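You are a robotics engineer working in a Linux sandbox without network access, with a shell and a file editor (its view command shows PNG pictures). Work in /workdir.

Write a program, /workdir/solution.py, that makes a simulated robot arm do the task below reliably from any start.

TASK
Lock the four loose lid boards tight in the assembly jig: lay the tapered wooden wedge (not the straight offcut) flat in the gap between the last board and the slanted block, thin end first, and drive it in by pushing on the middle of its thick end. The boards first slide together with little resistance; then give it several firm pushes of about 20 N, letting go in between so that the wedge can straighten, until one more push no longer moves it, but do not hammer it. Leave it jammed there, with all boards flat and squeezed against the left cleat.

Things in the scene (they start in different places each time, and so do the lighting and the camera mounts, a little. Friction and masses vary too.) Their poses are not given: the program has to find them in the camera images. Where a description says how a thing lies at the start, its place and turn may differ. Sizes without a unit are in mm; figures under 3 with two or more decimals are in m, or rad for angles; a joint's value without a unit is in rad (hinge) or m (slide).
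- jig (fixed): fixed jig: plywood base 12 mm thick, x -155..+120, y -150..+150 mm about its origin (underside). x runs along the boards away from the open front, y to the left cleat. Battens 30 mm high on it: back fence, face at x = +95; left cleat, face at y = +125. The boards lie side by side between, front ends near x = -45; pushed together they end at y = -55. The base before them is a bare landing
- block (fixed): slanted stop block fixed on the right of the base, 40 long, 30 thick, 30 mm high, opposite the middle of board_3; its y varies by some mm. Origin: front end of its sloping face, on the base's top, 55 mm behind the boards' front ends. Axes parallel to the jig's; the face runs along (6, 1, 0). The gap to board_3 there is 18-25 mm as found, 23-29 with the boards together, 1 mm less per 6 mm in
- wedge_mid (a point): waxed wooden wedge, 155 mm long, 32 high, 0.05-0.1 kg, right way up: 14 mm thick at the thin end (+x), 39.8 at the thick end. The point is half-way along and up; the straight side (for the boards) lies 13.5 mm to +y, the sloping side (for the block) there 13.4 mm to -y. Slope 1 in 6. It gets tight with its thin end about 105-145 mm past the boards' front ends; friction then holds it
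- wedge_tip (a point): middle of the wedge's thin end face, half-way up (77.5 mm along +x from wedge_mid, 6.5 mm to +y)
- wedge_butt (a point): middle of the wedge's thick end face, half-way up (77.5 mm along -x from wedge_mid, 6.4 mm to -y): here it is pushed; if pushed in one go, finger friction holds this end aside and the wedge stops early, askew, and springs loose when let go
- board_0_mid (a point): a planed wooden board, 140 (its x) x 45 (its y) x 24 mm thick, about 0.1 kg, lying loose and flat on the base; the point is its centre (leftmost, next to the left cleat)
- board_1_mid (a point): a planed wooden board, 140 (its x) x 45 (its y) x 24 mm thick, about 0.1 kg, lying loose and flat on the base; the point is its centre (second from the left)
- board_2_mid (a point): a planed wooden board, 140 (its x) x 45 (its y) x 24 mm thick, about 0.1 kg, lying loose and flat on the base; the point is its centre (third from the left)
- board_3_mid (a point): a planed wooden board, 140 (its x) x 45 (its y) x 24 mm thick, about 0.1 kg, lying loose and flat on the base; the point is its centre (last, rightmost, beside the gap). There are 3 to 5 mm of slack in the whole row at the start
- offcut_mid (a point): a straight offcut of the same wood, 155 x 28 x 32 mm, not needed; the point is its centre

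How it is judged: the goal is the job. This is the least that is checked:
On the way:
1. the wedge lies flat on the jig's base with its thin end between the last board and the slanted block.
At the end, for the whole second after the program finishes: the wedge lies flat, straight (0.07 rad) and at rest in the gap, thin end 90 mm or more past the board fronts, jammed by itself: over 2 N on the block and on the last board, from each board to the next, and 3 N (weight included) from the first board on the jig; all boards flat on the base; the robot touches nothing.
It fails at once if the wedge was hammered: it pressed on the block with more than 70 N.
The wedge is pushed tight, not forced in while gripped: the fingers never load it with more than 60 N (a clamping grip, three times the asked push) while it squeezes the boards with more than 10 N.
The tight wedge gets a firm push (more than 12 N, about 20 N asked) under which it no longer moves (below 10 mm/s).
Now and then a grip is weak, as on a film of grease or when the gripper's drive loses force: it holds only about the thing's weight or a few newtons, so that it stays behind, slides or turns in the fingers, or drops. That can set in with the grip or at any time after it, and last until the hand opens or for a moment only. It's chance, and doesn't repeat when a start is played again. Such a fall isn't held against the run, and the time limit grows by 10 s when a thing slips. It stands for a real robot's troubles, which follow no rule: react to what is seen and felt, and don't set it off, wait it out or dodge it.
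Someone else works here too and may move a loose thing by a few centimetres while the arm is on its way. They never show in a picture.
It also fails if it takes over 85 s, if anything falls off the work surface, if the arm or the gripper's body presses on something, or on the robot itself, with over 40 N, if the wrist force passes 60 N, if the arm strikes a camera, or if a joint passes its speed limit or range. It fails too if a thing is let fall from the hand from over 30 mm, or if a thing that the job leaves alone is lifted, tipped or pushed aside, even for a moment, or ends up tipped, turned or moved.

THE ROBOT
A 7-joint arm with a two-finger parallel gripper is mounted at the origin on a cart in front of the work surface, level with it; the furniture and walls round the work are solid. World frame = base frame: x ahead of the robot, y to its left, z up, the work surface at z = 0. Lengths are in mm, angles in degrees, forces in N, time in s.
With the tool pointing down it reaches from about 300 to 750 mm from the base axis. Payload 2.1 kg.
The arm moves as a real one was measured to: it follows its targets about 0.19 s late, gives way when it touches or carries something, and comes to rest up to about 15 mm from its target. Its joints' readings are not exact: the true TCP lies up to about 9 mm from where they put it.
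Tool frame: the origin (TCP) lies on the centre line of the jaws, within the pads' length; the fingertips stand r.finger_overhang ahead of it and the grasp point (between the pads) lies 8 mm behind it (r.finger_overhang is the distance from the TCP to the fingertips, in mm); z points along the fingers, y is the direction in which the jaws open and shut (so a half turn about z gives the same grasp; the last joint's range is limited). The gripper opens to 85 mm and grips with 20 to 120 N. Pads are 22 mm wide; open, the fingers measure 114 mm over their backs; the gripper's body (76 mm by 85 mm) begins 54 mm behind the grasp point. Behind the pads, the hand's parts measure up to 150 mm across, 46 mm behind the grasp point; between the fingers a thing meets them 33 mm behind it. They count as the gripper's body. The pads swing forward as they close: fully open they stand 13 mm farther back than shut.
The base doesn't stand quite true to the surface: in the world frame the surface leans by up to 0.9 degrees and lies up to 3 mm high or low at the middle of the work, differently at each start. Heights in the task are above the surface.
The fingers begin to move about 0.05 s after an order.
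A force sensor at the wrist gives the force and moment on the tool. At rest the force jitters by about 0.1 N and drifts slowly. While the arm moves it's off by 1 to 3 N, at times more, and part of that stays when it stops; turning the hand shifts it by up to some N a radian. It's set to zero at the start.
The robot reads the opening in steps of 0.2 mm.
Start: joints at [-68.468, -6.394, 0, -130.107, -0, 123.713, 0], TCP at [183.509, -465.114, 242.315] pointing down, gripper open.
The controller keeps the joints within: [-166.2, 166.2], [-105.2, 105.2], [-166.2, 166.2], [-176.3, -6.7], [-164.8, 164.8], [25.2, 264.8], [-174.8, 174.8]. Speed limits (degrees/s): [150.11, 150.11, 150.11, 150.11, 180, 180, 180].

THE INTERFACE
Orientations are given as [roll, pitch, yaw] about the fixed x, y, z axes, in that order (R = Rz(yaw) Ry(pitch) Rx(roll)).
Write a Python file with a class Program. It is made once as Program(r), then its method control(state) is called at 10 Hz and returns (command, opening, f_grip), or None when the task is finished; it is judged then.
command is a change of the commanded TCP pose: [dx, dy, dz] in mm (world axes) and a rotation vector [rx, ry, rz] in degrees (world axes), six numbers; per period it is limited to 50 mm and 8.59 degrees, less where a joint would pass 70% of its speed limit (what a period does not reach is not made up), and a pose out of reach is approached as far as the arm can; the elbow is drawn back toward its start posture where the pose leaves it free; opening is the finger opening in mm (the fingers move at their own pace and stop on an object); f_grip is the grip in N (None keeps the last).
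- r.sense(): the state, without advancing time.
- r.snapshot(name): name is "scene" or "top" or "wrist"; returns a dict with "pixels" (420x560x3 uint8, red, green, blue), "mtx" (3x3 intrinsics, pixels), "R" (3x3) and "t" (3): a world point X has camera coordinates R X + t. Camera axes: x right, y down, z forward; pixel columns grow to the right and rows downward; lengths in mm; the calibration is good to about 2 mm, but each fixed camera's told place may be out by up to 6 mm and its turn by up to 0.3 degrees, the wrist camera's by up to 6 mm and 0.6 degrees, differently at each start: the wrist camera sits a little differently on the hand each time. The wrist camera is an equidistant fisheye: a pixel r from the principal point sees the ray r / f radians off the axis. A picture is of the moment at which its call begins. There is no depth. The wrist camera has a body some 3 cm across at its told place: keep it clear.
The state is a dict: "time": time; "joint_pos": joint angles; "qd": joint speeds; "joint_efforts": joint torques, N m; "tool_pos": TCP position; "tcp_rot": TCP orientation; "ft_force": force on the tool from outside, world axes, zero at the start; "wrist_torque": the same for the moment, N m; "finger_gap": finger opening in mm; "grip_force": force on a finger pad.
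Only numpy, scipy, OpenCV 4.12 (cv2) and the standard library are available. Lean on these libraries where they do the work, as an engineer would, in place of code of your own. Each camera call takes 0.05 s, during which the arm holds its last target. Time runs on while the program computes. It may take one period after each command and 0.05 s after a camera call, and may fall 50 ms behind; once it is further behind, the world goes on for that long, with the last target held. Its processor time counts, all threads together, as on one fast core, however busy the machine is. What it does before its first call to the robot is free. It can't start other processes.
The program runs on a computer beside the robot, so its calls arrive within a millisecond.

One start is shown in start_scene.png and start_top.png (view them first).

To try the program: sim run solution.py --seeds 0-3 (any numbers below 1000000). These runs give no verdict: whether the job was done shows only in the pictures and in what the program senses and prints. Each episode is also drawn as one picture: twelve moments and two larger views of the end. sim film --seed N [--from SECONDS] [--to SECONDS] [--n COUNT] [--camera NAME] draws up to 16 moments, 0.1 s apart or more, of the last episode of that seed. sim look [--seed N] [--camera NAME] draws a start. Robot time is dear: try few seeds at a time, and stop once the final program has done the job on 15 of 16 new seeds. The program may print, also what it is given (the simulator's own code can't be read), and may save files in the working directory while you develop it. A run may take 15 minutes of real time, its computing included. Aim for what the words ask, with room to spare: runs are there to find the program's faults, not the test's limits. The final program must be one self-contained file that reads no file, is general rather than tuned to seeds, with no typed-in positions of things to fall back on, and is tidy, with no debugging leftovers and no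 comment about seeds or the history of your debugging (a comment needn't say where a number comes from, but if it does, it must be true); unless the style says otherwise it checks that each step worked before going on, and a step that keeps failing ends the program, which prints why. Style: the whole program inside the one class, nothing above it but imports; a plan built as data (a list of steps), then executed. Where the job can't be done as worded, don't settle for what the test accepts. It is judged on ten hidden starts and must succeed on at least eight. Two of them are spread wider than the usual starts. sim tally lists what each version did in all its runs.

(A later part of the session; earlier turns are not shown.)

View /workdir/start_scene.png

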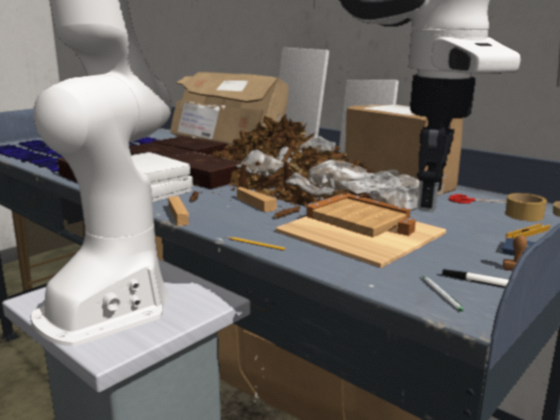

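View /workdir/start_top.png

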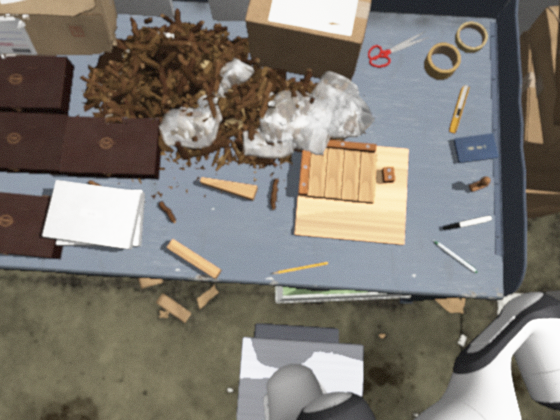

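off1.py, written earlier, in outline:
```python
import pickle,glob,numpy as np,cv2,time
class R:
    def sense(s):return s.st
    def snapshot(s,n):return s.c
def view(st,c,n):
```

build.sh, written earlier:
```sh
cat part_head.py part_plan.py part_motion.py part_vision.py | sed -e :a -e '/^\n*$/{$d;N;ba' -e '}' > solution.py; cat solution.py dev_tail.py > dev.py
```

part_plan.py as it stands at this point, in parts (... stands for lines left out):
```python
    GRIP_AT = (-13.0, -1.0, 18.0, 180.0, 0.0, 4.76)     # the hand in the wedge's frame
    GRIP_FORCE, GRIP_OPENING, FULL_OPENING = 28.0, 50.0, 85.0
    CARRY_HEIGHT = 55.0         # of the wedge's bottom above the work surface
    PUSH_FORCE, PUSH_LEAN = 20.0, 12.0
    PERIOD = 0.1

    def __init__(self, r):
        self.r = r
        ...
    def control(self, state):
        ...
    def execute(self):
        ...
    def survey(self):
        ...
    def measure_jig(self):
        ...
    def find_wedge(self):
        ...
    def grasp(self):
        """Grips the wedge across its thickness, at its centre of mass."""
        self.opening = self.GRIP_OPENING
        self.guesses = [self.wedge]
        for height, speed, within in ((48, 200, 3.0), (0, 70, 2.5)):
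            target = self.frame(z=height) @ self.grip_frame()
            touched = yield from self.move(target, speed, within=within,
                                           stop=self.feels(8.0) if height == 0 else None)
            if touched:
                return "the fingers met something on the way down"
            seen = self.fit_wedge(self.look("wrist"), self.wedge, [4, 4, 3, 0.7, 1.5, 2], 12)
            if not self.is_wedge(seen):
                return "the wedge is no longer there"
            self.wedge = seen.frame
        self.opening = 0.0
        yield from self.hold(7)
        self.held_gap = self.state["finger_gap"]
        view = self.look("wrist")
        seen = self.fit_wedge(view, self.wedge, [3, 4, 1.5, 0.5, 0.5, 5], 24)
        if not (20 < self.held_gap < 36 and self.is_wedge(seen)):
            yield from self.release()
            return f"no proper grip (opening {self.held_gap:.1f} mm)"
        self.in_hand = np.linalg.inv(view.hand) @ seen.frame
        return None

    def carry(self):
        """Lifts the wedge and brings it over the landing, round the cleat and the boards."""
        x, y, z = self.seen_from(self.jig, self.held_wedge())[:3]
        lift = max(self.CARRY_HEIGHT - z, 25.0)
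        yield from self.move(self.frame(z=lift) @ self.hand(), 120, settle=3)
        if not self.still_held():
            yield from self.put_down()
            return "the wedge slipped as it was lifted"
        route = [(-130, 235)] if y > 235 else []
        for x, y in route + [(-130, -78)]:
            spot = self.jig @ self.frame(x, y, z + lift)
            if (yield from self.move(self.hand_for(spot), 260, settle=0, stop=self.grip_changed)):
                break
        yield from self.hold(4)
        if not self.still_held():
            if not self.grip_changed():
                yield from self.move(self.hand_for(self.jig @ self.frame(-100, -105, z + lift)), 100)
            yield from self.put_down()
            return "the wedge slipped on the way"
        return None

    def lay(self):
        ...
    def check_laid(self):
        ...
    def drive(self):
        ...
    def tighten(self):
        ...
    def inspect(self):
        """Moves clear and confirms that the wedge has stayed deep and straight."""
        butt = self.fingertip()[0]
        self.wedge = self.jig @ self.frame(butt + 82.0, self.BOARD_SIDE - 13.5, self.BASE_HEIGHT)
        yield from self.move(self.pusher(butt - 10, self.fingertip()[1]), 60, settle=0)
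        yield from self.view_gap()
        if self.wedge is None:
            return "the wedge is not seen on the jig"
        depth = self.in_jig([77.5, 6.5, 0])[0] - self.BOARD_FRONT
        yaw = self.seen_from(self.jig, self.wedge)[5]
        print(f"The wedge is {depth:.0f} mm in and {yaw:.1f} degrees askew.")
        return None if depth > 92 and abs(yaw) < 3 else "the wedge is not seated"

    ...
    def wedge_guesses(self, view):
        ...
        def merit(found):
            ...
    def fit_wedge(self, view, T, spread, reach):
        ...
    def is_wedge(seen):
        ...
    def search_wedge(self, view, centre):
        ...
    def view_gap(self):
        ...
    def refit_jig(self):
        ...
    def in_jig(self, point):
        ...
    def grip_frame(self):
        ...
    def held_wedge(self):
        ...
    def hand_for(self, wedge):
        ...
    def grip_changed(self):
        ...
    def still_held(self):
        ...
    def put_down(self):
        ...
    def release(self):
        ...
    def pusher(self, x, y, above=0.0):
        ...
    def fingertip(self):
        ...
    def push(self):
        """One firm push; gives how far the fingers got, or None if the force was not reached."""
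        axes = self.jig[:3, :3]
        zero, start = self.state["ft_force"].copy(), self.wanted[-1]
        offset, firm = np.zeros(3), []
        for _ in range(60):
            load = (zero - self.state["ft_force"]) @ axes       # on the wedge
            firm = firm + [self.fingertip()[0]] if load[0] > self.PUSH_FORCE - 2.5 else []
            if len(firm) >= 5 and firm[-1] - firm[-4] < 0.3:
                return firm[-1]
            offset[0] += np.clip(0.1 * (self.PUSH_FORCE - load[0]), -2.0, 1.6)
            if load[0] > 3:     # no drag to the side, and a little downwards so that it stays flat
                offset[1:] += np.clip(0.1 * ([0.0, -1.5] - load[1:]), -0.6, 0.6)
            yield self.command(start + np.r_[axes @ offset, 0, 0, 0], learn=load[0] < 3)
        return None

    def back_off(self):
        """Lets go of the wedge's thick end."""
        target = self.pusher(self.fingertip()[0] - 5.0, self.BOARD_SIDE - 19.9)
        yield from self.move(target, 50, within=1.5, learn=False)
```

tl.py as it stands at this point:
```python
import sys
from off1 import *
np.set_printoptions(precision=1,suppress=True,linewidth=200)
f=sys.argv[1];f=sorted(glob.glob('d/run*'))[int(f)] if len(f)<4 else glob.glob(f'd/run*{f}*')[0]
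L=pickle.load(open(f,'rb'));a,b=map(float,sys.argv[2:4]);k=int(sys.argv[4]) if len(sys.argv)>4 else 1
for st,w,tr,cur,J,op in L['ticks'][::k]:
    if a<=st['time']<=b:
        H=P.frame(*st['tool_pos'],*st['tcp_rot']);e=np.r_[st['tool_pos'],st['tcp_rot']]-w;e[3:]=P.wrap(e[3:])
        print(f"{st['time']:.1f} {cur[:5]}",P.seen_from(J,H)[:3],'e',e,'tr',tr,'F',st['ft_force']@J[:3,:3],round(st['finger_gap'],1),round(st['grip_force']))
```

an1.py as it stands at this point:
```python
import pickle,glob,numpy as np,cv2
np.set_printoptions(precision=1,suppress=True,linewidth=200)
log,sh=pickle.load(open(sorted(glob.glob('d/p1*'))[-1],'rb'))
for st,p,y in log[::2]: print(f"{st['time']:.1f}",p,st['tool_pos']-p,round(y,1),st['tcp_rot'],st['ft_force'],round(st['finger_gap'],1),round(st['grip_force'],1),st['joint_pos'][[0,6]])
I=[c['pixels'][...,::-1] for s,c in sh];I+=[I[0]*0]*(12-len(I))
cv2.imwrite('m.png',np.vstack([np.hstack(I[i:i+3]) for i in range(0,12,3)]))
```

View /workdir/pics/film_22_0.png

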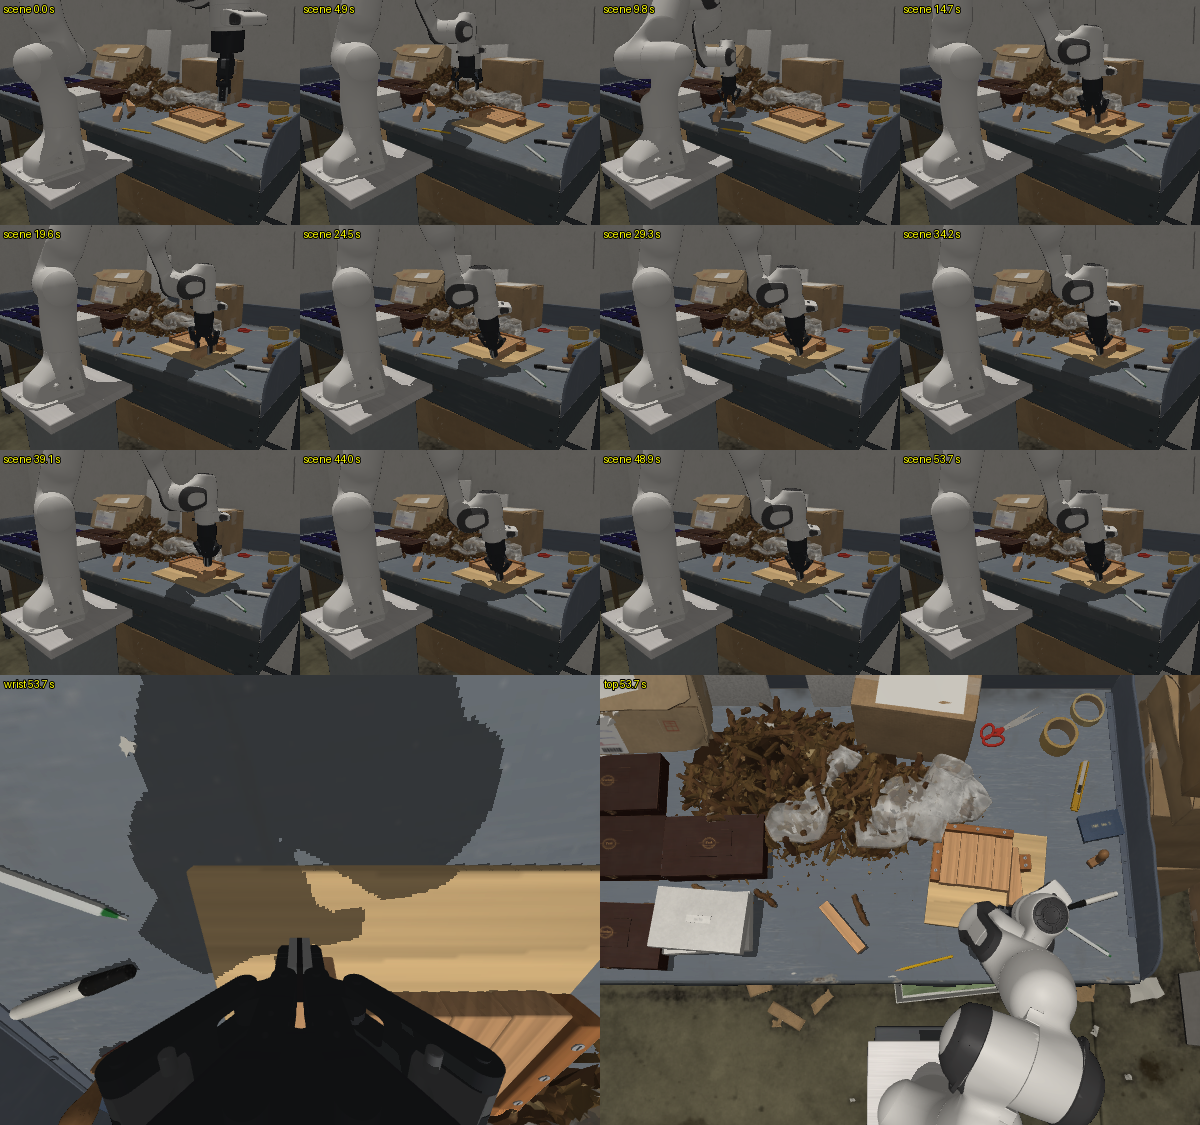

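```bash
cd /workdir; python3 - <<'E'
s=open('part_plan.py').read()
def rep(a,b):
    global s
    assert s.count(a)==1,a
    s=s.replace(a,b)
rep('''            offset[0] += np.clip(0.1 * (self.PUSH_FORCE - load[0]), -2.0, 1.6)
            if load[0] > 3:     # no drag to the side, and a little downwards so that it stays flat
                offset[1:] += np.clip(0.1 * ([0.0, -1.5] - load[1:]), -0.6, 0.6)
            yield self.command(start + np.r_[axes @ offset, 0, 0, 0], learn=load[0] < 3)
''','''            if load[0] < 2.5:
                offset[0] += 2.5
            else:               # no drag to the side, and a little downwards so that it stays flat
                change = np.array([self.PUSH_FORCE, 0.0, -2.0]) - load
                offset += np.clip([0.5, 0.2, 0.2] * change, [-4, -1, -1], [5, 1, 1])
            yield self.command(start + np.r_[axes @ offset, 0, 0, 0], learn=False)
''')
rep("for _ in range(60):","for _ in range(50):")
rep("load[0] > self.PUSH_FORCE - 2.5 else []","load[0] > self.PUSH_FORCE - 2.0 else []")
rep('''        target = self.pusher(self.fingertip()[0] - 5.0, self.BOARD_SIDE - 19.9)
        yield from self.move(target, 50, within=1.5, learn=False)
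''','''        x = self.fingertip()[0]
        for behind in (14.0, 19.0, 24.0):
            yield from self.move(self.pusher(x - behind, self.BOARD_SIDE - 19.9), 110, settle=0, learn=False)
            yield from self.hold(3)
            if self.fingertip()[0] < x - 3.0:
                return
''')
rep('''        for height, speed, within in ((48, 200, 3.0), (0, 70, 2.5)):''','''        # The last stretch is straight down, so that the joints' friction has settled before it.
        yield from self.move(self.frame(z=85) @ self.grip_frame(), 200, settle=0)
        for height, speed, within in ((44, 90, 2.5), (0, 60, 2.5)):''')
rep("28.0, 50.0, 85.0","28.0, 54.0, 85.0")
rep("max(self.CARRY_HEIGHT - z, 25.0)","max(self.CARRY_HEIGHT - z, 52.0)")
rep("self.pusher(butt - 10, self.fingertip()[1]), 60, settle=0)","self.pusher(butt - 28, self.fingertip()[1], 10), 100, settle=0)")
rep("butt + 82.0","butt + 81.0")
open('part_plan.py','w').write(s)
E
sh build.sh; sim run dev.py --seeds 1-3; python3 tl.py -1 28 38
```

```text
seed 1: ran (47.62 s, 1.82 s of it while the program computed)
  peaks (forces smoothed over 0.04 s; joint_speed as a share of its limit): {'wrist_N': 19.87, 'joint_speed': 0.41}
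  printed:
    The wedge is 128 mm in and 0.2 degrees askew.
    Done: the wedge is jammed and the boards are locked.
    run_1799223821.20.pkl mount [ 4.   5.4 -3.2] block -80.8 surve@0 measu@0 find @3 grasp@6 carry@10 lay@15 check@21 drive@23 tight@30 inspe@44
    pushes -70.33/19N/-0,-5 -70.3/19N/-0,-5 -70.29/19N/-0,-5 -70.28/19N/-0,-5
    final [  5.4 -68.4  11.4   0.   -0.3   0.2] butt [-72.1 -75.1  10.9]
seed 2: ran (42.82 s, 1.82 s of it while the program computed)
  peaks (forces smoothed over 0.04 s; joint_speed as a share of its limit): {'wrist_N': 19.95, 'joint_speed': 0.51}; upsets: ['wedge was moved 19 mm at 4.7 s']
  printed:
    The wedge is 120 mm in and -0.2 degrees askew.
    Done: the wedge is jammed and the boards are locked.
    run_1799223821.28.pkl mount [ 6.   0.6 -1.2] block -79.5 surve@0 measu@0 find @3 grasp@6 carry@9 lay@14 check@19 drive@20 tight@27 inspe@39
    pushes -79.64/19N/0,-5 -79.57/19N/0,-5 -79.54/19N/0,-5 -79.5/19N/1,-4
    final [ -2.9 -68.   13.7   0.1  -1.7  -0.2] butt [-80.3 -74.2  11.4]
seed 3: ran (46.89 s, 1.79 s of it while the program computed)
  peaks (forces smoothed over 0.04 s; joint_speed as a share of its limit): {'wrist_N': 19.63, 'joint_speed': 0.54}; upsets: ['wedge was moved 25 mm at 5.1 s']
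  printed:
    The wedge is 128 mm in and 0.0 degrees askew.
    Done: the wedge is jammed and the boards are locked.
    run_1799223821.24.pkl mount [ 1.2  1.2 -4.8] block -81.0 surve@0 measu@0 find @4 grasp@7 carry@10 lay@16 check@23 drive@25 tight@32 inspe@43
    pushes -70.8/19N/-1,-5 -70.79/19N/-0,-5 -70.78/19N/-0,-4 -70.77/19N/-0,-4
    final [  5.4 -68.3  13.8   0.    0.3   0. ] butt [-72.1 -74.7  14.2]
seed 1 drawn, picture: /workdir/pics/film_25_1.png
seed 2 drawn, picture: /workdir/pics/film_25_2.png
seed 3 drawn, picture: /workdir/pics/film_25_3.png
3 run
28.1 tight [-92.9 -74.2  36.6] e [-26.2   3.3  -1.9   0.7   0.9  -0.2] tr [ 8.6 -1.1 -0.3  0.6  0.2 -0.2] F [-12.    0.4   5.8] -0.0 6
28.2 tight [-92.8 -74.3  36.7] e [-29.1   3.4  -2.7   0.9   1.3  -0.3] tr [ 8.6 -1.1 -0.3  0.6  0.2 -0.2] F [-14.2   0.6   6.5] -0.0 7
28.3 tight [-92.6 -74.3  36.8] e [-31.2   3.4  -3.6   1.    1.6  -0.3] tr [ 8.6 -1.1 -0.3  0.6  0.2 -0.2] F [-15.9   0.5   7. ] -0.0 8
28.4 tight [-92.5 -74.4  36.9] e [-32.8   3.5  -4.6   1.2   2.   -0.3] tr [ 8.6 -1.1 -0.3  0.6  0.2 -0.2] F [-16.8   0.2   7.3] -0.0 8
28.5 tight [-92.4 -74.4  37. ] e [-34.    3.5  -5.5   1.3   2.3  -0.4] tr [ 8.6 -1.1 -0.3  0.6  0.2 -0.2] F [-17.7   0.1   6.7] -0.0 9
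28.6 tight [-92.4 -74.5  37. ] e [-35.    3.6  -6.3   1.3   2.5  -0.4] tr [ 8.6 -1.1 -0.3  0.6  0.2 -0.2] F [-18.2   0.    6.6] -0.0 9
28.7 tight [-92.3 -74.5  37.1] e [-35.9   3.6  -7.2   1.4   2.7  -0.4] tr [ 8.6 -1.1 -0.3  0.6  0.2 -0.2] F [-18.4   0.    6.3] -0.0 9
28.8 tight [-92.3 -74.5  37.2] e [-36.6   3.6  -8.    1.5   2.8  -0.4] tr [ 8.6 -1.1 -0.3  0.6  0.2 -0.2] F [-18.8  -0.    6.1] -0.0 9
28.9 tight [-92.2 -74.5  37.2] e [-37.2   3.7  -8.7   1.5   2.9  -0.4] tr [ 8.6 -1.1 -0.3  0.6  0.2 -0.2] F [-18.8  -0.1   5.7] -0.0 10
29.0 tight [-92.2 -74.5  37.2] e [-37.8   3.7  -9.3   1.5   3.1  -0.4] tr [ 8.6 -1.1 -0.3  0.6  0.2 -0.2] F [-19.2  -0.2   5.2] -0.0 10
29.1 tight [-92.2 -74.5  37.3] e [-32.5   3.2  -8.3   1.6   3.2  -0.5] tr [ 8.6 -1.1 -0.3  0.6  0.2 -0.2] F [-19.2  -0.4   4.9] -0.0 10
29.2 tight [-92.2 -74.5  37.3] e [-22.1   2.2  -6.2   1.6   3.3  -0.5] tr [ 8.6 -1.1 -0.3  0.6  0.2 -0.2] F [-19.1  -0.2   4.7] -0.0 10
29.3 tight [-92.2 -74.5  37.2] e [-11.7   1.3  -4.2   1.6   3.3  -0.5] tr [ 8.6 -1.1 -0.3  0.6  0.2 -0.2] F [-18.8  -0.4   5.3] -0.0 9
29.4 tight [-92.5 -74.5  37.1] e [-1.5  0.4 -2.4  1.6  3.3 -0.5] tr [ 8.6 -1.1 -0.3  0.6  0.2 -0.2] F [-14.1  -0.4   5.9] -0.0 7
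29.5 tight [-92.8 -74.5  36.9] e [ 8.7 -0.5 -0.5  1.6  3.2 -0.5] tr [ 8.6 -1.1 -0.3  0.6  0.2 -0.2] F [-10.1   0.2   5.9] 0.0 5
29.6 tight [-93.1 -74.4  36.5] e [13.6 -0.9  0.1  1.4  2.8 -0.6] tr [ 8.6 -1.1 -0.3  0.6  0.2 -0.2] F [-5.5  0.4  3.6] 0.0 3
29.7 tight [-93.5 -74.2  36. ] e [13.2 -0.7 -0.4  1.2  2.  -0.6] tr [ 8.6 -1.1 -0.3  0.6  0.2 -0.2] F [-0.9  0.1  0.8] 0.0 0
29.8 tight [-94.8 -74.   35.2] e [12.  -0.3 -1.2  1.1  1.4 -0.5] tr [ 8.6 -1.1 -0.3  0.6  0.2 -0.2] F [-0.5  0.4  0. ] 0.0 0
29.9 tight [-96.9 -74.   34.2] e [ 9.9 -0.2 -2.2  1.   1.2 -0.5] tr [ 8.6 -1.1 -0.3  0.6  0.2 -0.2] F [-0.6 -0.2 -0.3] 0.0 0
30.0 tight [-97.9 -74.4  33.8] e [ 6.3 -0.1 -2.7  1.   1.1 -0.5] tr [ 8.6 -1.1 -0.3  0.6  0.2 -0.2] F [-0.4 -0.2  0.1] 0.0 0
30.1 tight [-97.9 -74.5  33.8] e [ 3.8  0.  -2.6  1.   1.1 -0.5] tr [ 8.6 -1.1 -0.3  0.6  0.2 -0.2] F [ 0.1  0.  -0. ] 0.0 0
30.2 tight [-97.7 -74.3  33.9] e [ 1.5  0.4 -2.6  1.   1.1 -0.5] tr [ 8.6 -1.1 -0.3  0.6  0.2 -0.2] F [-0.2  0.2  0.2] 0.0 0
30.3 tight [-97.6 -74.   33.9] e [-0.8  1.  -2.6  1.   1.1 -0.5] tr [ 8.6 -1.1 -0.3  0.6  0.2 -0.2] F [-0.1  0.2  0.1] 0.0 0
30.4 tight [-97.2 -74.   34.1] e [-2.9  1.2 -2.4  1.   1.  -0.5] tr [ 8.6 -1.1 -0.3  0.6  0.2 -0.2] F [-0.2  0.1 -0.1] 0.0 0
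30.5 tight [-95.9 -74.5  34.9] e [-4.1  0.9 -1.6  1.   0.9 -0.5] tr [ 8.6 -1.1 -0.3  0.6  0.2 -0.2] F [-0.3 -0.2 -0.1] 0.0 0
30.6 tight [-93.9 -75.3  36.1] e [-4.8  0.1 -0.4  0.9  0.7 -0.4] tr [ 8.6 -1.1 -0.3  0.6  0.2 -0.2] F [-0.1 -0.1 -0.3] 0.0 0
30.7 tight [-93.4 -75.4  36.1] e [-6.8  0.2 -0.4  0.9  0.7 -0.4] tr [ 8.6 -1.1 -0.3  0.6  0.2 -0.2] F [-2.7  0.1  1.4] 0.0 1
30.8 tight [-93.3 -75.4  36.1] e [-11.6   0.7  -0.4   0.9   0.7  -0.4] tr [ 8.6 -1.1 -0.3  0.6  0.2 -0.2] F [-4.4 -0.1  1.8] 0.0 2
30.9 tight [-93.2 -75.3  36.1] e [-16.4   1.4  -0.4   0.8   0.7  -0.3] tr [ 8.6 -1.1 -0.3  0.6  0.2 -0.2] F [-6.4 -0.6  2.4] 0.0 3
31.0 tight [-93.  -75.4  36.1] e [-21.3   1.7  -1.    0.8   0.7  -0.3] tr [ 8.6 -1.1 -0.3  0.6  0.2 -0.2] F [-9.5  0.1  4.7] -0.0 5
31.1 tight [-92.9 -75.4  36.2] e [-25.5   2.1  -1.7   0.7   0.9  -0.3] tr [ 8.6 -1.1 -0.3  0.6  0.2 -0.2] F [-11.7   0.2   5.7] -0.0 6
31.2 tight [-92.7 -75.4  36.3] e [-28.6   2.4  -2.5   0.8   1.2  -0.3] tr [ 8.6 -1.1 -0.3  0.6  0.2 -0.2] F [-13.9   0.1   6.7] -0.0 7
31.3 tight [-92.6 -75.5  36.4] e [-31.1   2.5  -3.3   0.9   1.6  -0.3] tr [ 8.6 -1.1 -0.3  0.6  0.2 -0.2] F [-15.2   0.1   6.4] 0.0 8
31.4 tight [-92.5 -75.6  36.5] e [-32.9   2.6  -4.2   1.1   1.9  -0.4] tr [ 8.6 -1.1 -0.3  0.6  0.2 -0.2] F [-16.6   0.    7. ] 0.0 8
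31.5 tight [-92.4 -75.6  36.5] e [-34.2   2.7  -5.1   1.2   2.2  -0.4] tr [ 8.6 -1.1 -0.3  0.6  0.2 -0.2] F [-17.6   0.    6.9] 0.0 9
31.6 tight [-92.3 -75.7  36.6] e [-35.2   2.8  -5.9   1.2   2.5  -0.4] tr [ 8.6 -1.1 -0.3  0.6  0.2 -0.2] F [-18.3  -0.2   6.5] 0.0 9
31.7 tight [-92.3 -75.7  36.7] e [-36.    2.9  -6.7   1.3   2.7  -0.4] tr [ 8.6 -1.1 -0.3  0.6  0.2 -0.2] F [-18.5  -0.2   6.5] 0.0 9
31.8 tight [-92.2 -75.7  36.7] e [-36.8   2.9  -7.5   1.4   2.8  -0.5] tr [ 8.6 -1.1 -0.3  0.6  0.2 -0.2] F [-18.8  -0.3   6. ] 0.0 9
31.9 tight [-92.2 -75.7  36.8] e [-37.4   3.   -8.1   1.4   3.   -0.5] tr [ 8.6 -1.1 -0.3  0.6  0.2 -0.2] F [-19.1  -0.2   5.5] 0.0 10
32.0 tight [-92.2 -75.7  36.8] e [-37.8   3.   -8.7   1.5   3.1  -0.5] tr [ 8.6 -1.1 -0.3  0.6  0.2 -0.2] F [-19.6  -0.2   5.2] 0.0 10
32.1 tight [-92.1 -75.8  36.8] e [-32.6   2.5  -7.8   1.5   3.2  -0.5] tr [ 8.6 -1.1 -0.3  0.6  0.2 -0.2] F [-19.5  -0.3   5. ] 0.0 10
32.2 tight [-92.1 -75.8  36.8] e [-22.2   1.4  -5.9   1.5   3.3  -0.5] tr [ 8.6 -1.1 -0.3  0.6  0.2 -0.2] F [-19.1  -0.2   4.7] 0.0 10
32.3 tight [-92.2 -75.8  36.8] e [-11.8   0.3  -4.1   1.5   3.3  -0.5] tr [ 8.6 -1.1 -0.3  0.6  0.2 -0.2] F [-18.9  -0.4   5.3] 0.0 9
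32.4 tight [-92.5 -75.7  36.6] e [-1.6 -0.6 -2.5  1.6  3.3 -0.5] tr [ 8.6 -1.1 -0.3  0.6  0.2 -0.2] F [-14.4  -0.6   5.9] 0.0 7
32.5 tight [-92.7 -75.7  36.5] e [ 8.5 -1.7 -0.8  1.5  3.2 -0.5] tr [ 8.6 -1.1 -0.3  0.6  0.2 -0.2] F [-11.1   0.4   6.5] 0.0 6
32.6 tight [-93.  -75.6  36.1] e [13.5 -2.1 -0.4  1.4  2.8 -0.6] tr [ 8.6 -1.1 -0.3  0.6  0.2 -0.2] F [-5.7 -0.   3.4] 0.0 3
32.7 tight [-93.4 -75.3  35.6] e [13.1 -1.8 -0.9  1.2  2.  -0.6] tr [ 8.6 -1.1 -0.3  0.6  0.2 -0.2] F [-0.7 -0.   0.1] 0.0 0
32.8 tight [-94.6 -74.6  34.8] e [11.9 -1.  -1.7  1.1  1.4 -0.6] tr [ 8.6 -1.1 -0.3  0.6  0.2 -0.2] F [-0.   0.2  0.2] 0.0 0
32.9 tight [-96.6 -74.2  33.7] e [10.  -0.4 -2.7  1.   1.2 -0.5] tr [ 8.6 -1.1 -0.3  0.6  0.2 -0.2] F [-0.6  0.2 -0.2] 0.0 0
33.0 tight [-97.6 -74.3  33.3] e [ 6.5 -0.1 -3.2  1.   1.2 -0.5] tr [ 8.6 -1.1 -0.3  0.6  0.2 -0.2] F [-0.3  0.3 -0.1] 0.0 0
33.1 tight [-97.6 -74.5  33.3] e [ 4.   0.  -3.2  1.   1.1 -0.5] tr [ 8.6 -1.1 -0.3  0.6  0.2 -0.2] F [-0.2  0.   0.1] 0.0 0
33.2 tight [-97.5 -74.3  33.3] e [ 1.7  0.4 -3.1  1.   1.1 -0.5] tr [ 8.6 -1.1 -0.3  0.6  0.2 -0.2] F [-0.1  0.1  0.1] 0.0 0
33.3 tight [-97.4 -74.2  33.4] e [-0.7  0.8 -3.1  1.   1.1 -0.5] tr [ 8.6 -1.1 -0.3  0.6  0.2 -0.2] F [-0.1  0.1  0.1] 0.0 0
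33.4 tight [-97.1 -74.3  33.6] e [-2.8  0.9 -2.9  1.   1.1 -0.5] tr [ 8.6 -1.1 -0.3  0.6  0.2 -0.2] F [-0.1  0.3 -0.1] 0.0 0
33.5 tight [-95.8 -74.9  34.3] e [-4.1  0.5 -2.2  1.   0.9 -0.5] tr [ 8.6 -1.1 -0.3  0.6  0.2 -0.2] F [0.1 0.2 0.4] 0.0 0
33.6 tight [-93.8 -75.5  35.5] e [-4.7 -0.1 -1.   0.9  0.7 -0.5] tr [ 8.6 -1.1 -0.3  0.6  0.2 -0.2] F [-0.5  0.1 -0.1] 0.0 0
33.7 tight [-93.3 -75.5  35.6] e [-9.2  0.5 -0.8  0.9  0.7 -0.4] tr [ 8.6 -1.1 -0.3  0.6  0.2 -0.2] F [-3.1 -0.3  1.4] 0.0 1
33.8 tight [-93.2 -75.5  35.6] e [-14.1   1.1  -0.7   0.9   0.7  -0.4] tr [ 8.6 -1.1 -0.3  0.6  0.2 -0.2] F [-4.6 -0.4  1.3] -0.0 2
33.9 tight [-93.  -75.6  35.6] e [-18.9   1.6  -1.    0.8   0.7  -0.4] tr [ 8.6 -1.1 -0.3  0.6  0.2 -0.2] F [-8.   0.2  3.5] -0.0 4
34.0 tight [-92.9 -75.6  35.6] e [-23.6   2.1  -1.7   0.8   0.8  -0.3] tr [ 8.6 -1.1 -0.3  0.6  0.2 -0.2] F [-10.5  -0.    5.3] -0.0 5
34.1 tight [-92.7 -75.6  35.7] e [-27.    2.4  -2.7   0.8   1.   -0.3] tr [ 8.6 -1.1 -0.3  0.6  0.2 -0.2] F [-13.2   0.5   7.7] -0.0 7
34.2 tight [-92.6 -75.7  35.8] e [-29.3   2.6  -3.6   0.9   1.4  -0.3] tr [ 8.6 -1.1 -0.3  0.6  0.2 -0.2] F [-15.4   0.5   8. ] -0.0 8
34.3 tight [-92.5 -75.8  35.9] e [-31.4   2.7  -4.5   1.    1.8  -0.4] tr [ 8.6 -1.1 -0.3  0.6  0.2 -0.2] F [-15.8   0.2   7.1] -0.0 8
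34.4 tight [-92.4 -75.8  36. ] e [-33.1   2.9  -5.2   1.1   2.1  -0.4] tr [ 8.6 -1.1 -0.3  0.6  0.2 -0.2] F [-16.8   0.1   6.2] -0.0 8
34.5 tight [-92.3 -75.9  36.1] e [-34.5   3.1  -6.    1.2   2.4  -0.4] tr [ 8.6 -1.1 -0.3  0.6  0.2 -0.2] F [-17.3  -0.    5.9] -0.0 9
34.6 tight [-92.3 -75.9  36.1] e [-35.5   3.2  -6.7   1.3   2.6  -0.4] tr [ 8.6 -1.1 -0.3  0.6  0.2 -0.2] F [-18.2   0.2   6. ] -0.0 9
34.7 tight [-92.2 -75.9  36.2] e [-36.3   3.3  -7.4   1.4   2.8  -0.4] tr [ 8.6 -1.1 -0.3  0.6  0.2 -0.2] F [-18.5  -0.    5.6] -0.0 9
34.8 tight [-92.2 -76.   36.2] e [-37.    3.4  -8.1   1.4   2.9  -0.4] tr [ 8.6 -1.1 -0.3  0.6  0.2 -0.2] F [-18.8  -0.2   5.4] -0.0 9
34.9 tight [-92.1 -76.   36.3] e [-37.5   3.6  -8.7   1.5   3.1  -0.5] tr [ 8.6 -1.1 -0.3  0.6  0.2 -0.2] F [-19.1  -0.3   5.2] -0.0 9
35.0 tight [-92.1 -76.   36.3] e [-38.    3.7  -9.2   1.5   3.2  -0.5] tr [ 8.6 -1.1 -0.3  0.6  0.2 -0.2] F [-19.4  -0.2   4.9] -0.0 10
35.1 tight [-92.1 -76.1  36.3] e [-32.7   3.   -8.3   1.5   3.3  -0.5] tr [ 8.6 -1.1 -0.3  0.6  0.2 -0.2] F [-19.5  -0.3   4.6] -0.0 10
35.2 tight [-92.1 -76.1  36.3] e [-22.3   1.8  -6.5   1.6   3.3  -0.5] tr [ 8.6 -1.1 -0.3  0.6  0.2 -0.2] F [-19.1  -0.2   4.3] -0.0 10
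35.3 tight [-92.1 -76.   36.3] e [-11.9   0.5  -4.7   1.6   3.3  -0.5] tr [ 8.6 -1.1 -0.3  0.6  0.2 -0.2] F [-18.8  -0.2   5. ] -0.0 9
35.4 tight [-92.4 -75.9  36.1] e [-1.7 -0.6 -3.   1.6  3.4 -0.5] tr [ 8.6 -1.1 -0.3  0.6  0.2 -0.2] F [-14.6  -0.8   5.6] -0.0 7
35.5 tight [-92.7 -76.   36. ] e [ 8.5 -1.9 -1.4  1.6  3.3 -0.5] tr [ 8.6 -1.1 -0.3  0.6  0.2 -0.2] F [-11.2   0.5   6. ] -0.0 6
35.6 tight [-92.9 -75.8  35.5] e [13.5 -2.3 -0.9  1.4  2.8 -0.6] tr [ 8.6 -1.1 -0.3  0.6  0.2 -0.2] F [-6.1  0.2  3.2] 0.0 3
35.7 tight [-93.4 -75.5  35. ] e [13.1 -2.  -1.4  1.2  2.  -0.6] tr [ 8.6 -1.1 -0.3  0.6  0.2 -0.2] F [-0.5  0.1  0.2] 0.0 0
35.8 tight [-94.5 -74.8  34.3] e [12.  -1.1 -2.2  1.1  1.4 -0.6] tr [ 8.6 -1.1 -0.3  0.6  0.2 -0.2] F [-0.   0.2 -0.1] 0.0 0
35.9 tight [-96.5 -74.3  33.2] e [10.2 -0.4 -3.2  1.1  1.2 -0.5] tr [ 8.6 -1.1 -0.3  0.6  0.2 -0.2] F [-0.   0.6  0.1] 0.0 0
36.0 tight [-97.4 -74.3  32.8] e [ 6.7 -0.1 -3.7  1.   1.2 -0.5] tr [ 8.6 -1.1 -0.3  0.6  0.2 -0.2] F [-0.2  0.2 -0.1] 0.0 0
36.1 tight [-97.4 -74.5  32.8] e [ 4.2 -0.  -3.7  1.   1.1 -0.5] tr [ 8.6 -1.1 -0.3  0.6  0.2 -0.2] F [-0.3  0.2  0.2] 0.0 0
36.2 tight [-97.3 -74.4  32.8] e [ 1.9  0.3 -3.6  1.   1.1 -0.5] tr [ 8.6 -1.1 -0.3  0.6  0.2 -0.2] F [-0.   0.3  0. ] 0.0 0
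36.3 tight [-97.2 -74.3  32.9] e [-0.5  0.7 -3.6  1.   1.1 -0.5] tr [ 8.6 -1.1 -0.3  0.6  0.2 -0.2] F [-0.1  0.2  0.1] 0.0 0
36.4 tight [-96.9 -74.4  33.1] e [-2.7  0.8 -3.4  1.   1.1 -0.5] tr [ 8.6 -1.1 -0.3  0.6  0.2 -0.2] F [-0.1  0.5  0.1] 0.0 0
36.5 tight [-95.6 -75.   33.8] e [-4.   0.3 -2.7  1.   0.9 -0.5] tr [ 8.6 -1.1 -0.3  0.6  0.2 -0.2] F [-0.2 -0.2 -0.3] 0.0 0
36.6 tight [-93.6 -75.6  35. ] e [-4.5 -0.2 -1.5  0.9  0.8 -0.5] tr [ 8.6 -1.1 -0.3  0.6  0.2 -0.2] F [-0.2  0.3  0.2] 0.0 0
36.7 tight [-93.2 -75.5  35. ] e [-9.1  0.5 -1.3  0.9  0.7 -0.4] tr [ 8.6 -1.1 -0.3  0.6  0.2 -0.2] F [-3.3 -0.8  1.3] 0.0 2
36.8 tight [-93.1 -75.5  35.1] e [-14.    1.2  -1.1   0.9   0.7  -0.4] tr [ 8.6 -1.1 -0.3  0.6  0.2 -0.2] F [-4.6 -0.6  1. ] -0.0 2
36.9 tight [-93.  -75.6  35.1] e [-18.8   1.6  -1.4   0.9   0.7  -0.4] tr [ 8.6 -1.1 -0.3  0.6  0.2 -0.2] F [-7.5  0.1  2.9] -0.0 4
37.0 tight [-92.8 -75.6  35.1] e [-23.3   2.   -2.1   0.8   0.8  -0.3] tr [ 8.6 -1.1 -0.3  0.6  0.2 -0.2] F [-10.8   0.5   5.5] -0.0 5
37.1 tight [-92.7 -75.7  35.1] e [-26.6   2.2  -3.1   0.8   1.1  -0.3] tr [ 8.6 -1.1 -0.3  0.6  0.2 -0.2] F [-13.4   0.8   7.9] -0.0 7
37.2 tight [-92.5 -75.7  35.2] e [-28.6   2.2  -4.    0.9   1.4  -0.3] tr [ 8.6 -1.1 -0.3  0.6  0.2 -0.2] F [-15.9   0.7   8.9] -0.0 8
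37.3 tight [-92.4 -75.8  35.3] e [-30.2   2.3  -4.9   1.    1.8  -0.4] tr [ 8.6 -1.1 -0.3  0.6  0.2 -0.2] F [-16.8   0.5   8.7] -0.0 8
37.4 tight [-92.4 -75.8  35.4] e [-31.6   2.3  -5.8   1.1   2.1  -0.4] tr [ 8.6 -1.1 -0.3  0.6  0.2 -0.2] F [-17.4   0.6   7.8] -0.0 9
37.5 tight [-92.3 -75.9  35.5] e [-33.    2.4  -6.6   1.2   2.3  -0.4] tr [ 8.6 -1.1 -0.3  0.6  0.2 -0.2] F [-17.2  -0.    6.3] -0.0 9
37.6 tight [-92.3 -75.9  35.6] e [-34.4   2.7  -7.2   1.3   2.5  -0.4] tr [ 8.6 -1.1 -0.3  0.6  0.2 -0.2] F [-17.3  -0.4   5.2] -0.0 9
37.7 tight [-92.2 -75.9  35.6] e [-35.6   2.9  -7.8   1.3   2.7  -0.5] tr [ 8.6 -1.1 -0.3  0.6  0.2 -0.2] F [-17.7  -0.3   5.2] -0.0 9
37.8 tight [-92.2 -75.9  35.7] e [-36.6   3.   -8.3   1.4   2.8  -0.5] tr [ 8.6 -1.1 -0.3  0.6  0.2 -0.2] F [-18.   -0.3   4.9] -0.0 9
37.9 tight [-92.1 -76.   35.7] e [-37.4   3.2  -8.9   1.4   3.   -0.5] tr [ 8.6 -1.1 -0.3  0.6  0.2 -0.2] F [-18.4  -0.5   4.9] -0.0 9
38.0 tight [-92.1 -76.   35.7] e [-38.1   3.3  -9.5   1.5   3.1  -0.5] tr [ 8.6 -1.1 -0.3  0.6  0.2 -0.2] F [-18.9  -0.3   5. ] -0.0 9
```

```bash
cd /workdir; python3 - <<'E'
s=open('part_plan.py').read()
a='''                offset += np.clip([0.5, 0.2, 0.2] * change, [-4, -1, -1], [5, 1, 1])
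'''
assert a in s
s=s.replace(a,'''                step = np.clip([0.5, 0.2, 0.2] * change, [-4, -1, -1], [5, 1, 1])
                offset += step + [0, 0, 0.12 * step[0]]     # the arm dips as it is loaded
''')
open('part_plan.py','w').write(s)
E
sh build.sh
cat > vw.py <<'E'
import sys
from off1 import *
np.set_printoptions(precision=1,suppress=True,linewidth=200)
def load(f):
    f=sorted(glob.glob('d/run*'))[int(f)] if len(f)<4 else glob.glob(f'd/run*{f}*')[0]
    return pickle.load(open(f,'rb'))
def render(L,i,pr=True):
    n,st,c,m,cur=L['shots'][i];P.mount=m;v=view(st,c,n);im=c['pixels'][...,::-1].copy()
    for idx,nm,h,T,sp,re,k,f,J in L['fits']:
        if idx==i:
            ok=f['support']>.64
            draw(im,v,f['frame'],getattr(P,nm),h,(0,255,0) if ok else (0,0,255))
            if pr and J is not None:print(i,f"{st['time']:.1f}",cur,nm,P.seen_from(J,f['frame']),'d',P.seen_from(T,f['frame']),f['share'],f['seen'],round(f['support'],2))
    cv2.putText(im,f"{i} {cur} {st['time']:.1f}",(5,410),0,.6,(255,255,255),1)
    return im
def sheet(ims,n=4):
    ims=ims+[ims[0]*0]*(-len(ims)%n)
    cv2.imwrite('m.png',np.vstack([np.hstack(ims[i:i+n]) for i in range(0,len(ims),n)]))
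if __name__=='__main__':
    ims=[]
    for f in sys.argv[1].split(','):
        L=load(f);sel=sys.argv[2].split(',') if len(sys.argv)>2 else None
        for i,s in enumerate(L['shots']):
            if (sel is None and i>2) or (sel and (s[4][:4] in sel or str(i) in sel)): ims.append(render(L,i))
    sheet(ims)
E
python3 vw.py 821.20
```

View /workdir/m.png

```text
3 3.7 measure jig BASE [  3.5 -16.5  -7.9  -0.7   0.4   0.4] d [  3.5 -16.5  -7.9  -0.7   0.4   0.4] [1. 1. 1. 1.] [ 8. 30. 19.  6.] 1.0
3 3.7 measure jig BLOCK [  9.2 -80.8  11.9  -0.    0.    0. ] d [-0.8  0.2 -0.1 -0.   0.   0. ] [0.  0.7 1.  1. ] [4. 3. 4. 3.] 0.64
4 6.3 find wedge WEDGE [ 52.9 317.2   4.8  -0.6  -1.4 115.2] d [-0.4  0.1 -6.3  0.1 -0.8 -0.6] [1. 1. 1. 1.] [16.  4. 16.  2.] 1.0
4 6.3 find wedge WEDGE [ -50.1  446.3    8.    -0.8   -8.  -174. ] d [ 3.  -0.8 -4.4 -0.  -8.4 -4.9] [0.2 0.8 1.  0. ] [12.  4. 13.  0.] 0.62
4 6.3 find wedge WEDGE [ -48.3  461.6   25.4   -0.9    2.7 -172.7] d [ 1.   1.8 12.9 -0.1  2.3  5.5] [1.  1.  0.6 0. ] [14.  4.  5.  0.] 0.91
4 6.3 find wedge WEDGE [159.5 399.5  16.9  -0.4   3.5 134.4] d [-0.2  3.4  3.8  0.4  3.8 -2.4] [0.6 0.8 0.6 1. ] [16.  4. 16.  2.] 0.63
4 6.3 find wedge WEDGE [ 160.9  330.9   19.9   -0.1    4.2 -174.2] d [ 7.4  1.2  7.9  0.7  3.7 -1.9] [0.5 0.8 0.6 0.5] [16.  4. 16.  2.] 0.58
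5 8.4 grasp WEDGE [ 50.2 317.7   4.1  -0.7  -1.5 115.3] d [ 1.5  2.3 -0.8 -0.  -0.   0.1] [1.  0.5 0.9 0. ] [14.  4. 14.  0.] 0.91
6 9.4 grasp WEDGE [ 49.2 318.6   4.4  -0.7  -1.5 115.4] d [ 1.3  0.5  0.4 -0.  -0.   0.1] [1.  0.8 1.  0. ] [ 9.  4. 10.  0.] 0.96
7 10.2 grasp WEDGE [ 50.5 319.8   4.2  -0.6  -1.6 115.2] d [ 0.5 -1.6 -0.3  0.  -0.1 -0.2] [1.  0.8 0.8 0. ] [4. 4. 4. 0.] 0.83
8 11.1 carry WEDGE [ 57.5 318.4  57.3  -1.7  -0.4 115.8] d [-1.8  0.4  0.2 -0.1  0.9  0.6] [1.  0.5 1.  0. ] [4. 4. 4. 0.] 0.83
9 15.3 carry WEDGE [-131.5  -83.4   56.3   -0.6   -0.3   -0.5] d [-0.2 -0.1  0.4 -0.   0.2 -0. ] [1. 1. 1. 0.] [4. 4. 4. 0.] 1.0
10 15.3 lay BASE [-0.7  3.2  0.6  0.   0.   0.2] d [-0.7  3.2  0.6  0.   0.   0.2] [1.  0.3 1.  0. ] [ 4. 29.  6.  0.] 0.49
11 16.2 lay BASE [-1.4  1.8  0.3  0.   0.   0.1] d [-1.4  1.8  0.3  0.   0.   0.1] [1.  0.9 1.  0. ] [ 1. 28. 11.  0.] 0.95
12 17.1 lay BASE [-0.   1.  -0.   0.  -0.   0.1] d [-0.   1.  -0.   0.  -0.   0.1] [0.  0.8 1.  0. ] [ 0. 25.  8.  0.] 0.82
13 18.7 lay BASE [ 0.2  0.2 -0.  -0.  -0.   0. ] d [ 0.2  0.2 -0.  -0.  -0.   0. ] [0.  0.9 1.  0. ] [ 0. 25.  9.  0.] 0.91
14 22.9 check laid BASE [ 0.4 -3.5 -0.4 -0.   0.  -0.1] d [ 0.4 -3.5 -0.4 -0.   0.  -0.1] [1. 1. 1. 1.] [ 8. 30. 21.  6.] 1.0
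14 22.9 check laid WEDGE [-51.9 -73.1  10.9   0.3  -0.6   0.1] d [ 0.2 -3.2 -1.1  0.2 -0.7 -0. ] [1. 1. 1. 1.] [16.  4. 16.  2.] 1.0
15 46.3 inspect BASE [-0.1 -1.  -0.5 -0.  -0.   0. ] d [-0.1 -1.  -0.5 -0.  -0.   0. ] [1. 0. 1. 1.] [ 6.  0. 19.  5.] 1.0
15 46.3 inspect WEDGE [  5.4 -68.4  11.4   0.   -0.3   0.2] d [-0.9 -0.8 -1.1  0.  -0.4  0.2] [0.9 1.  1.  1. ] [16.  4. 16.  2.] 0.95
```

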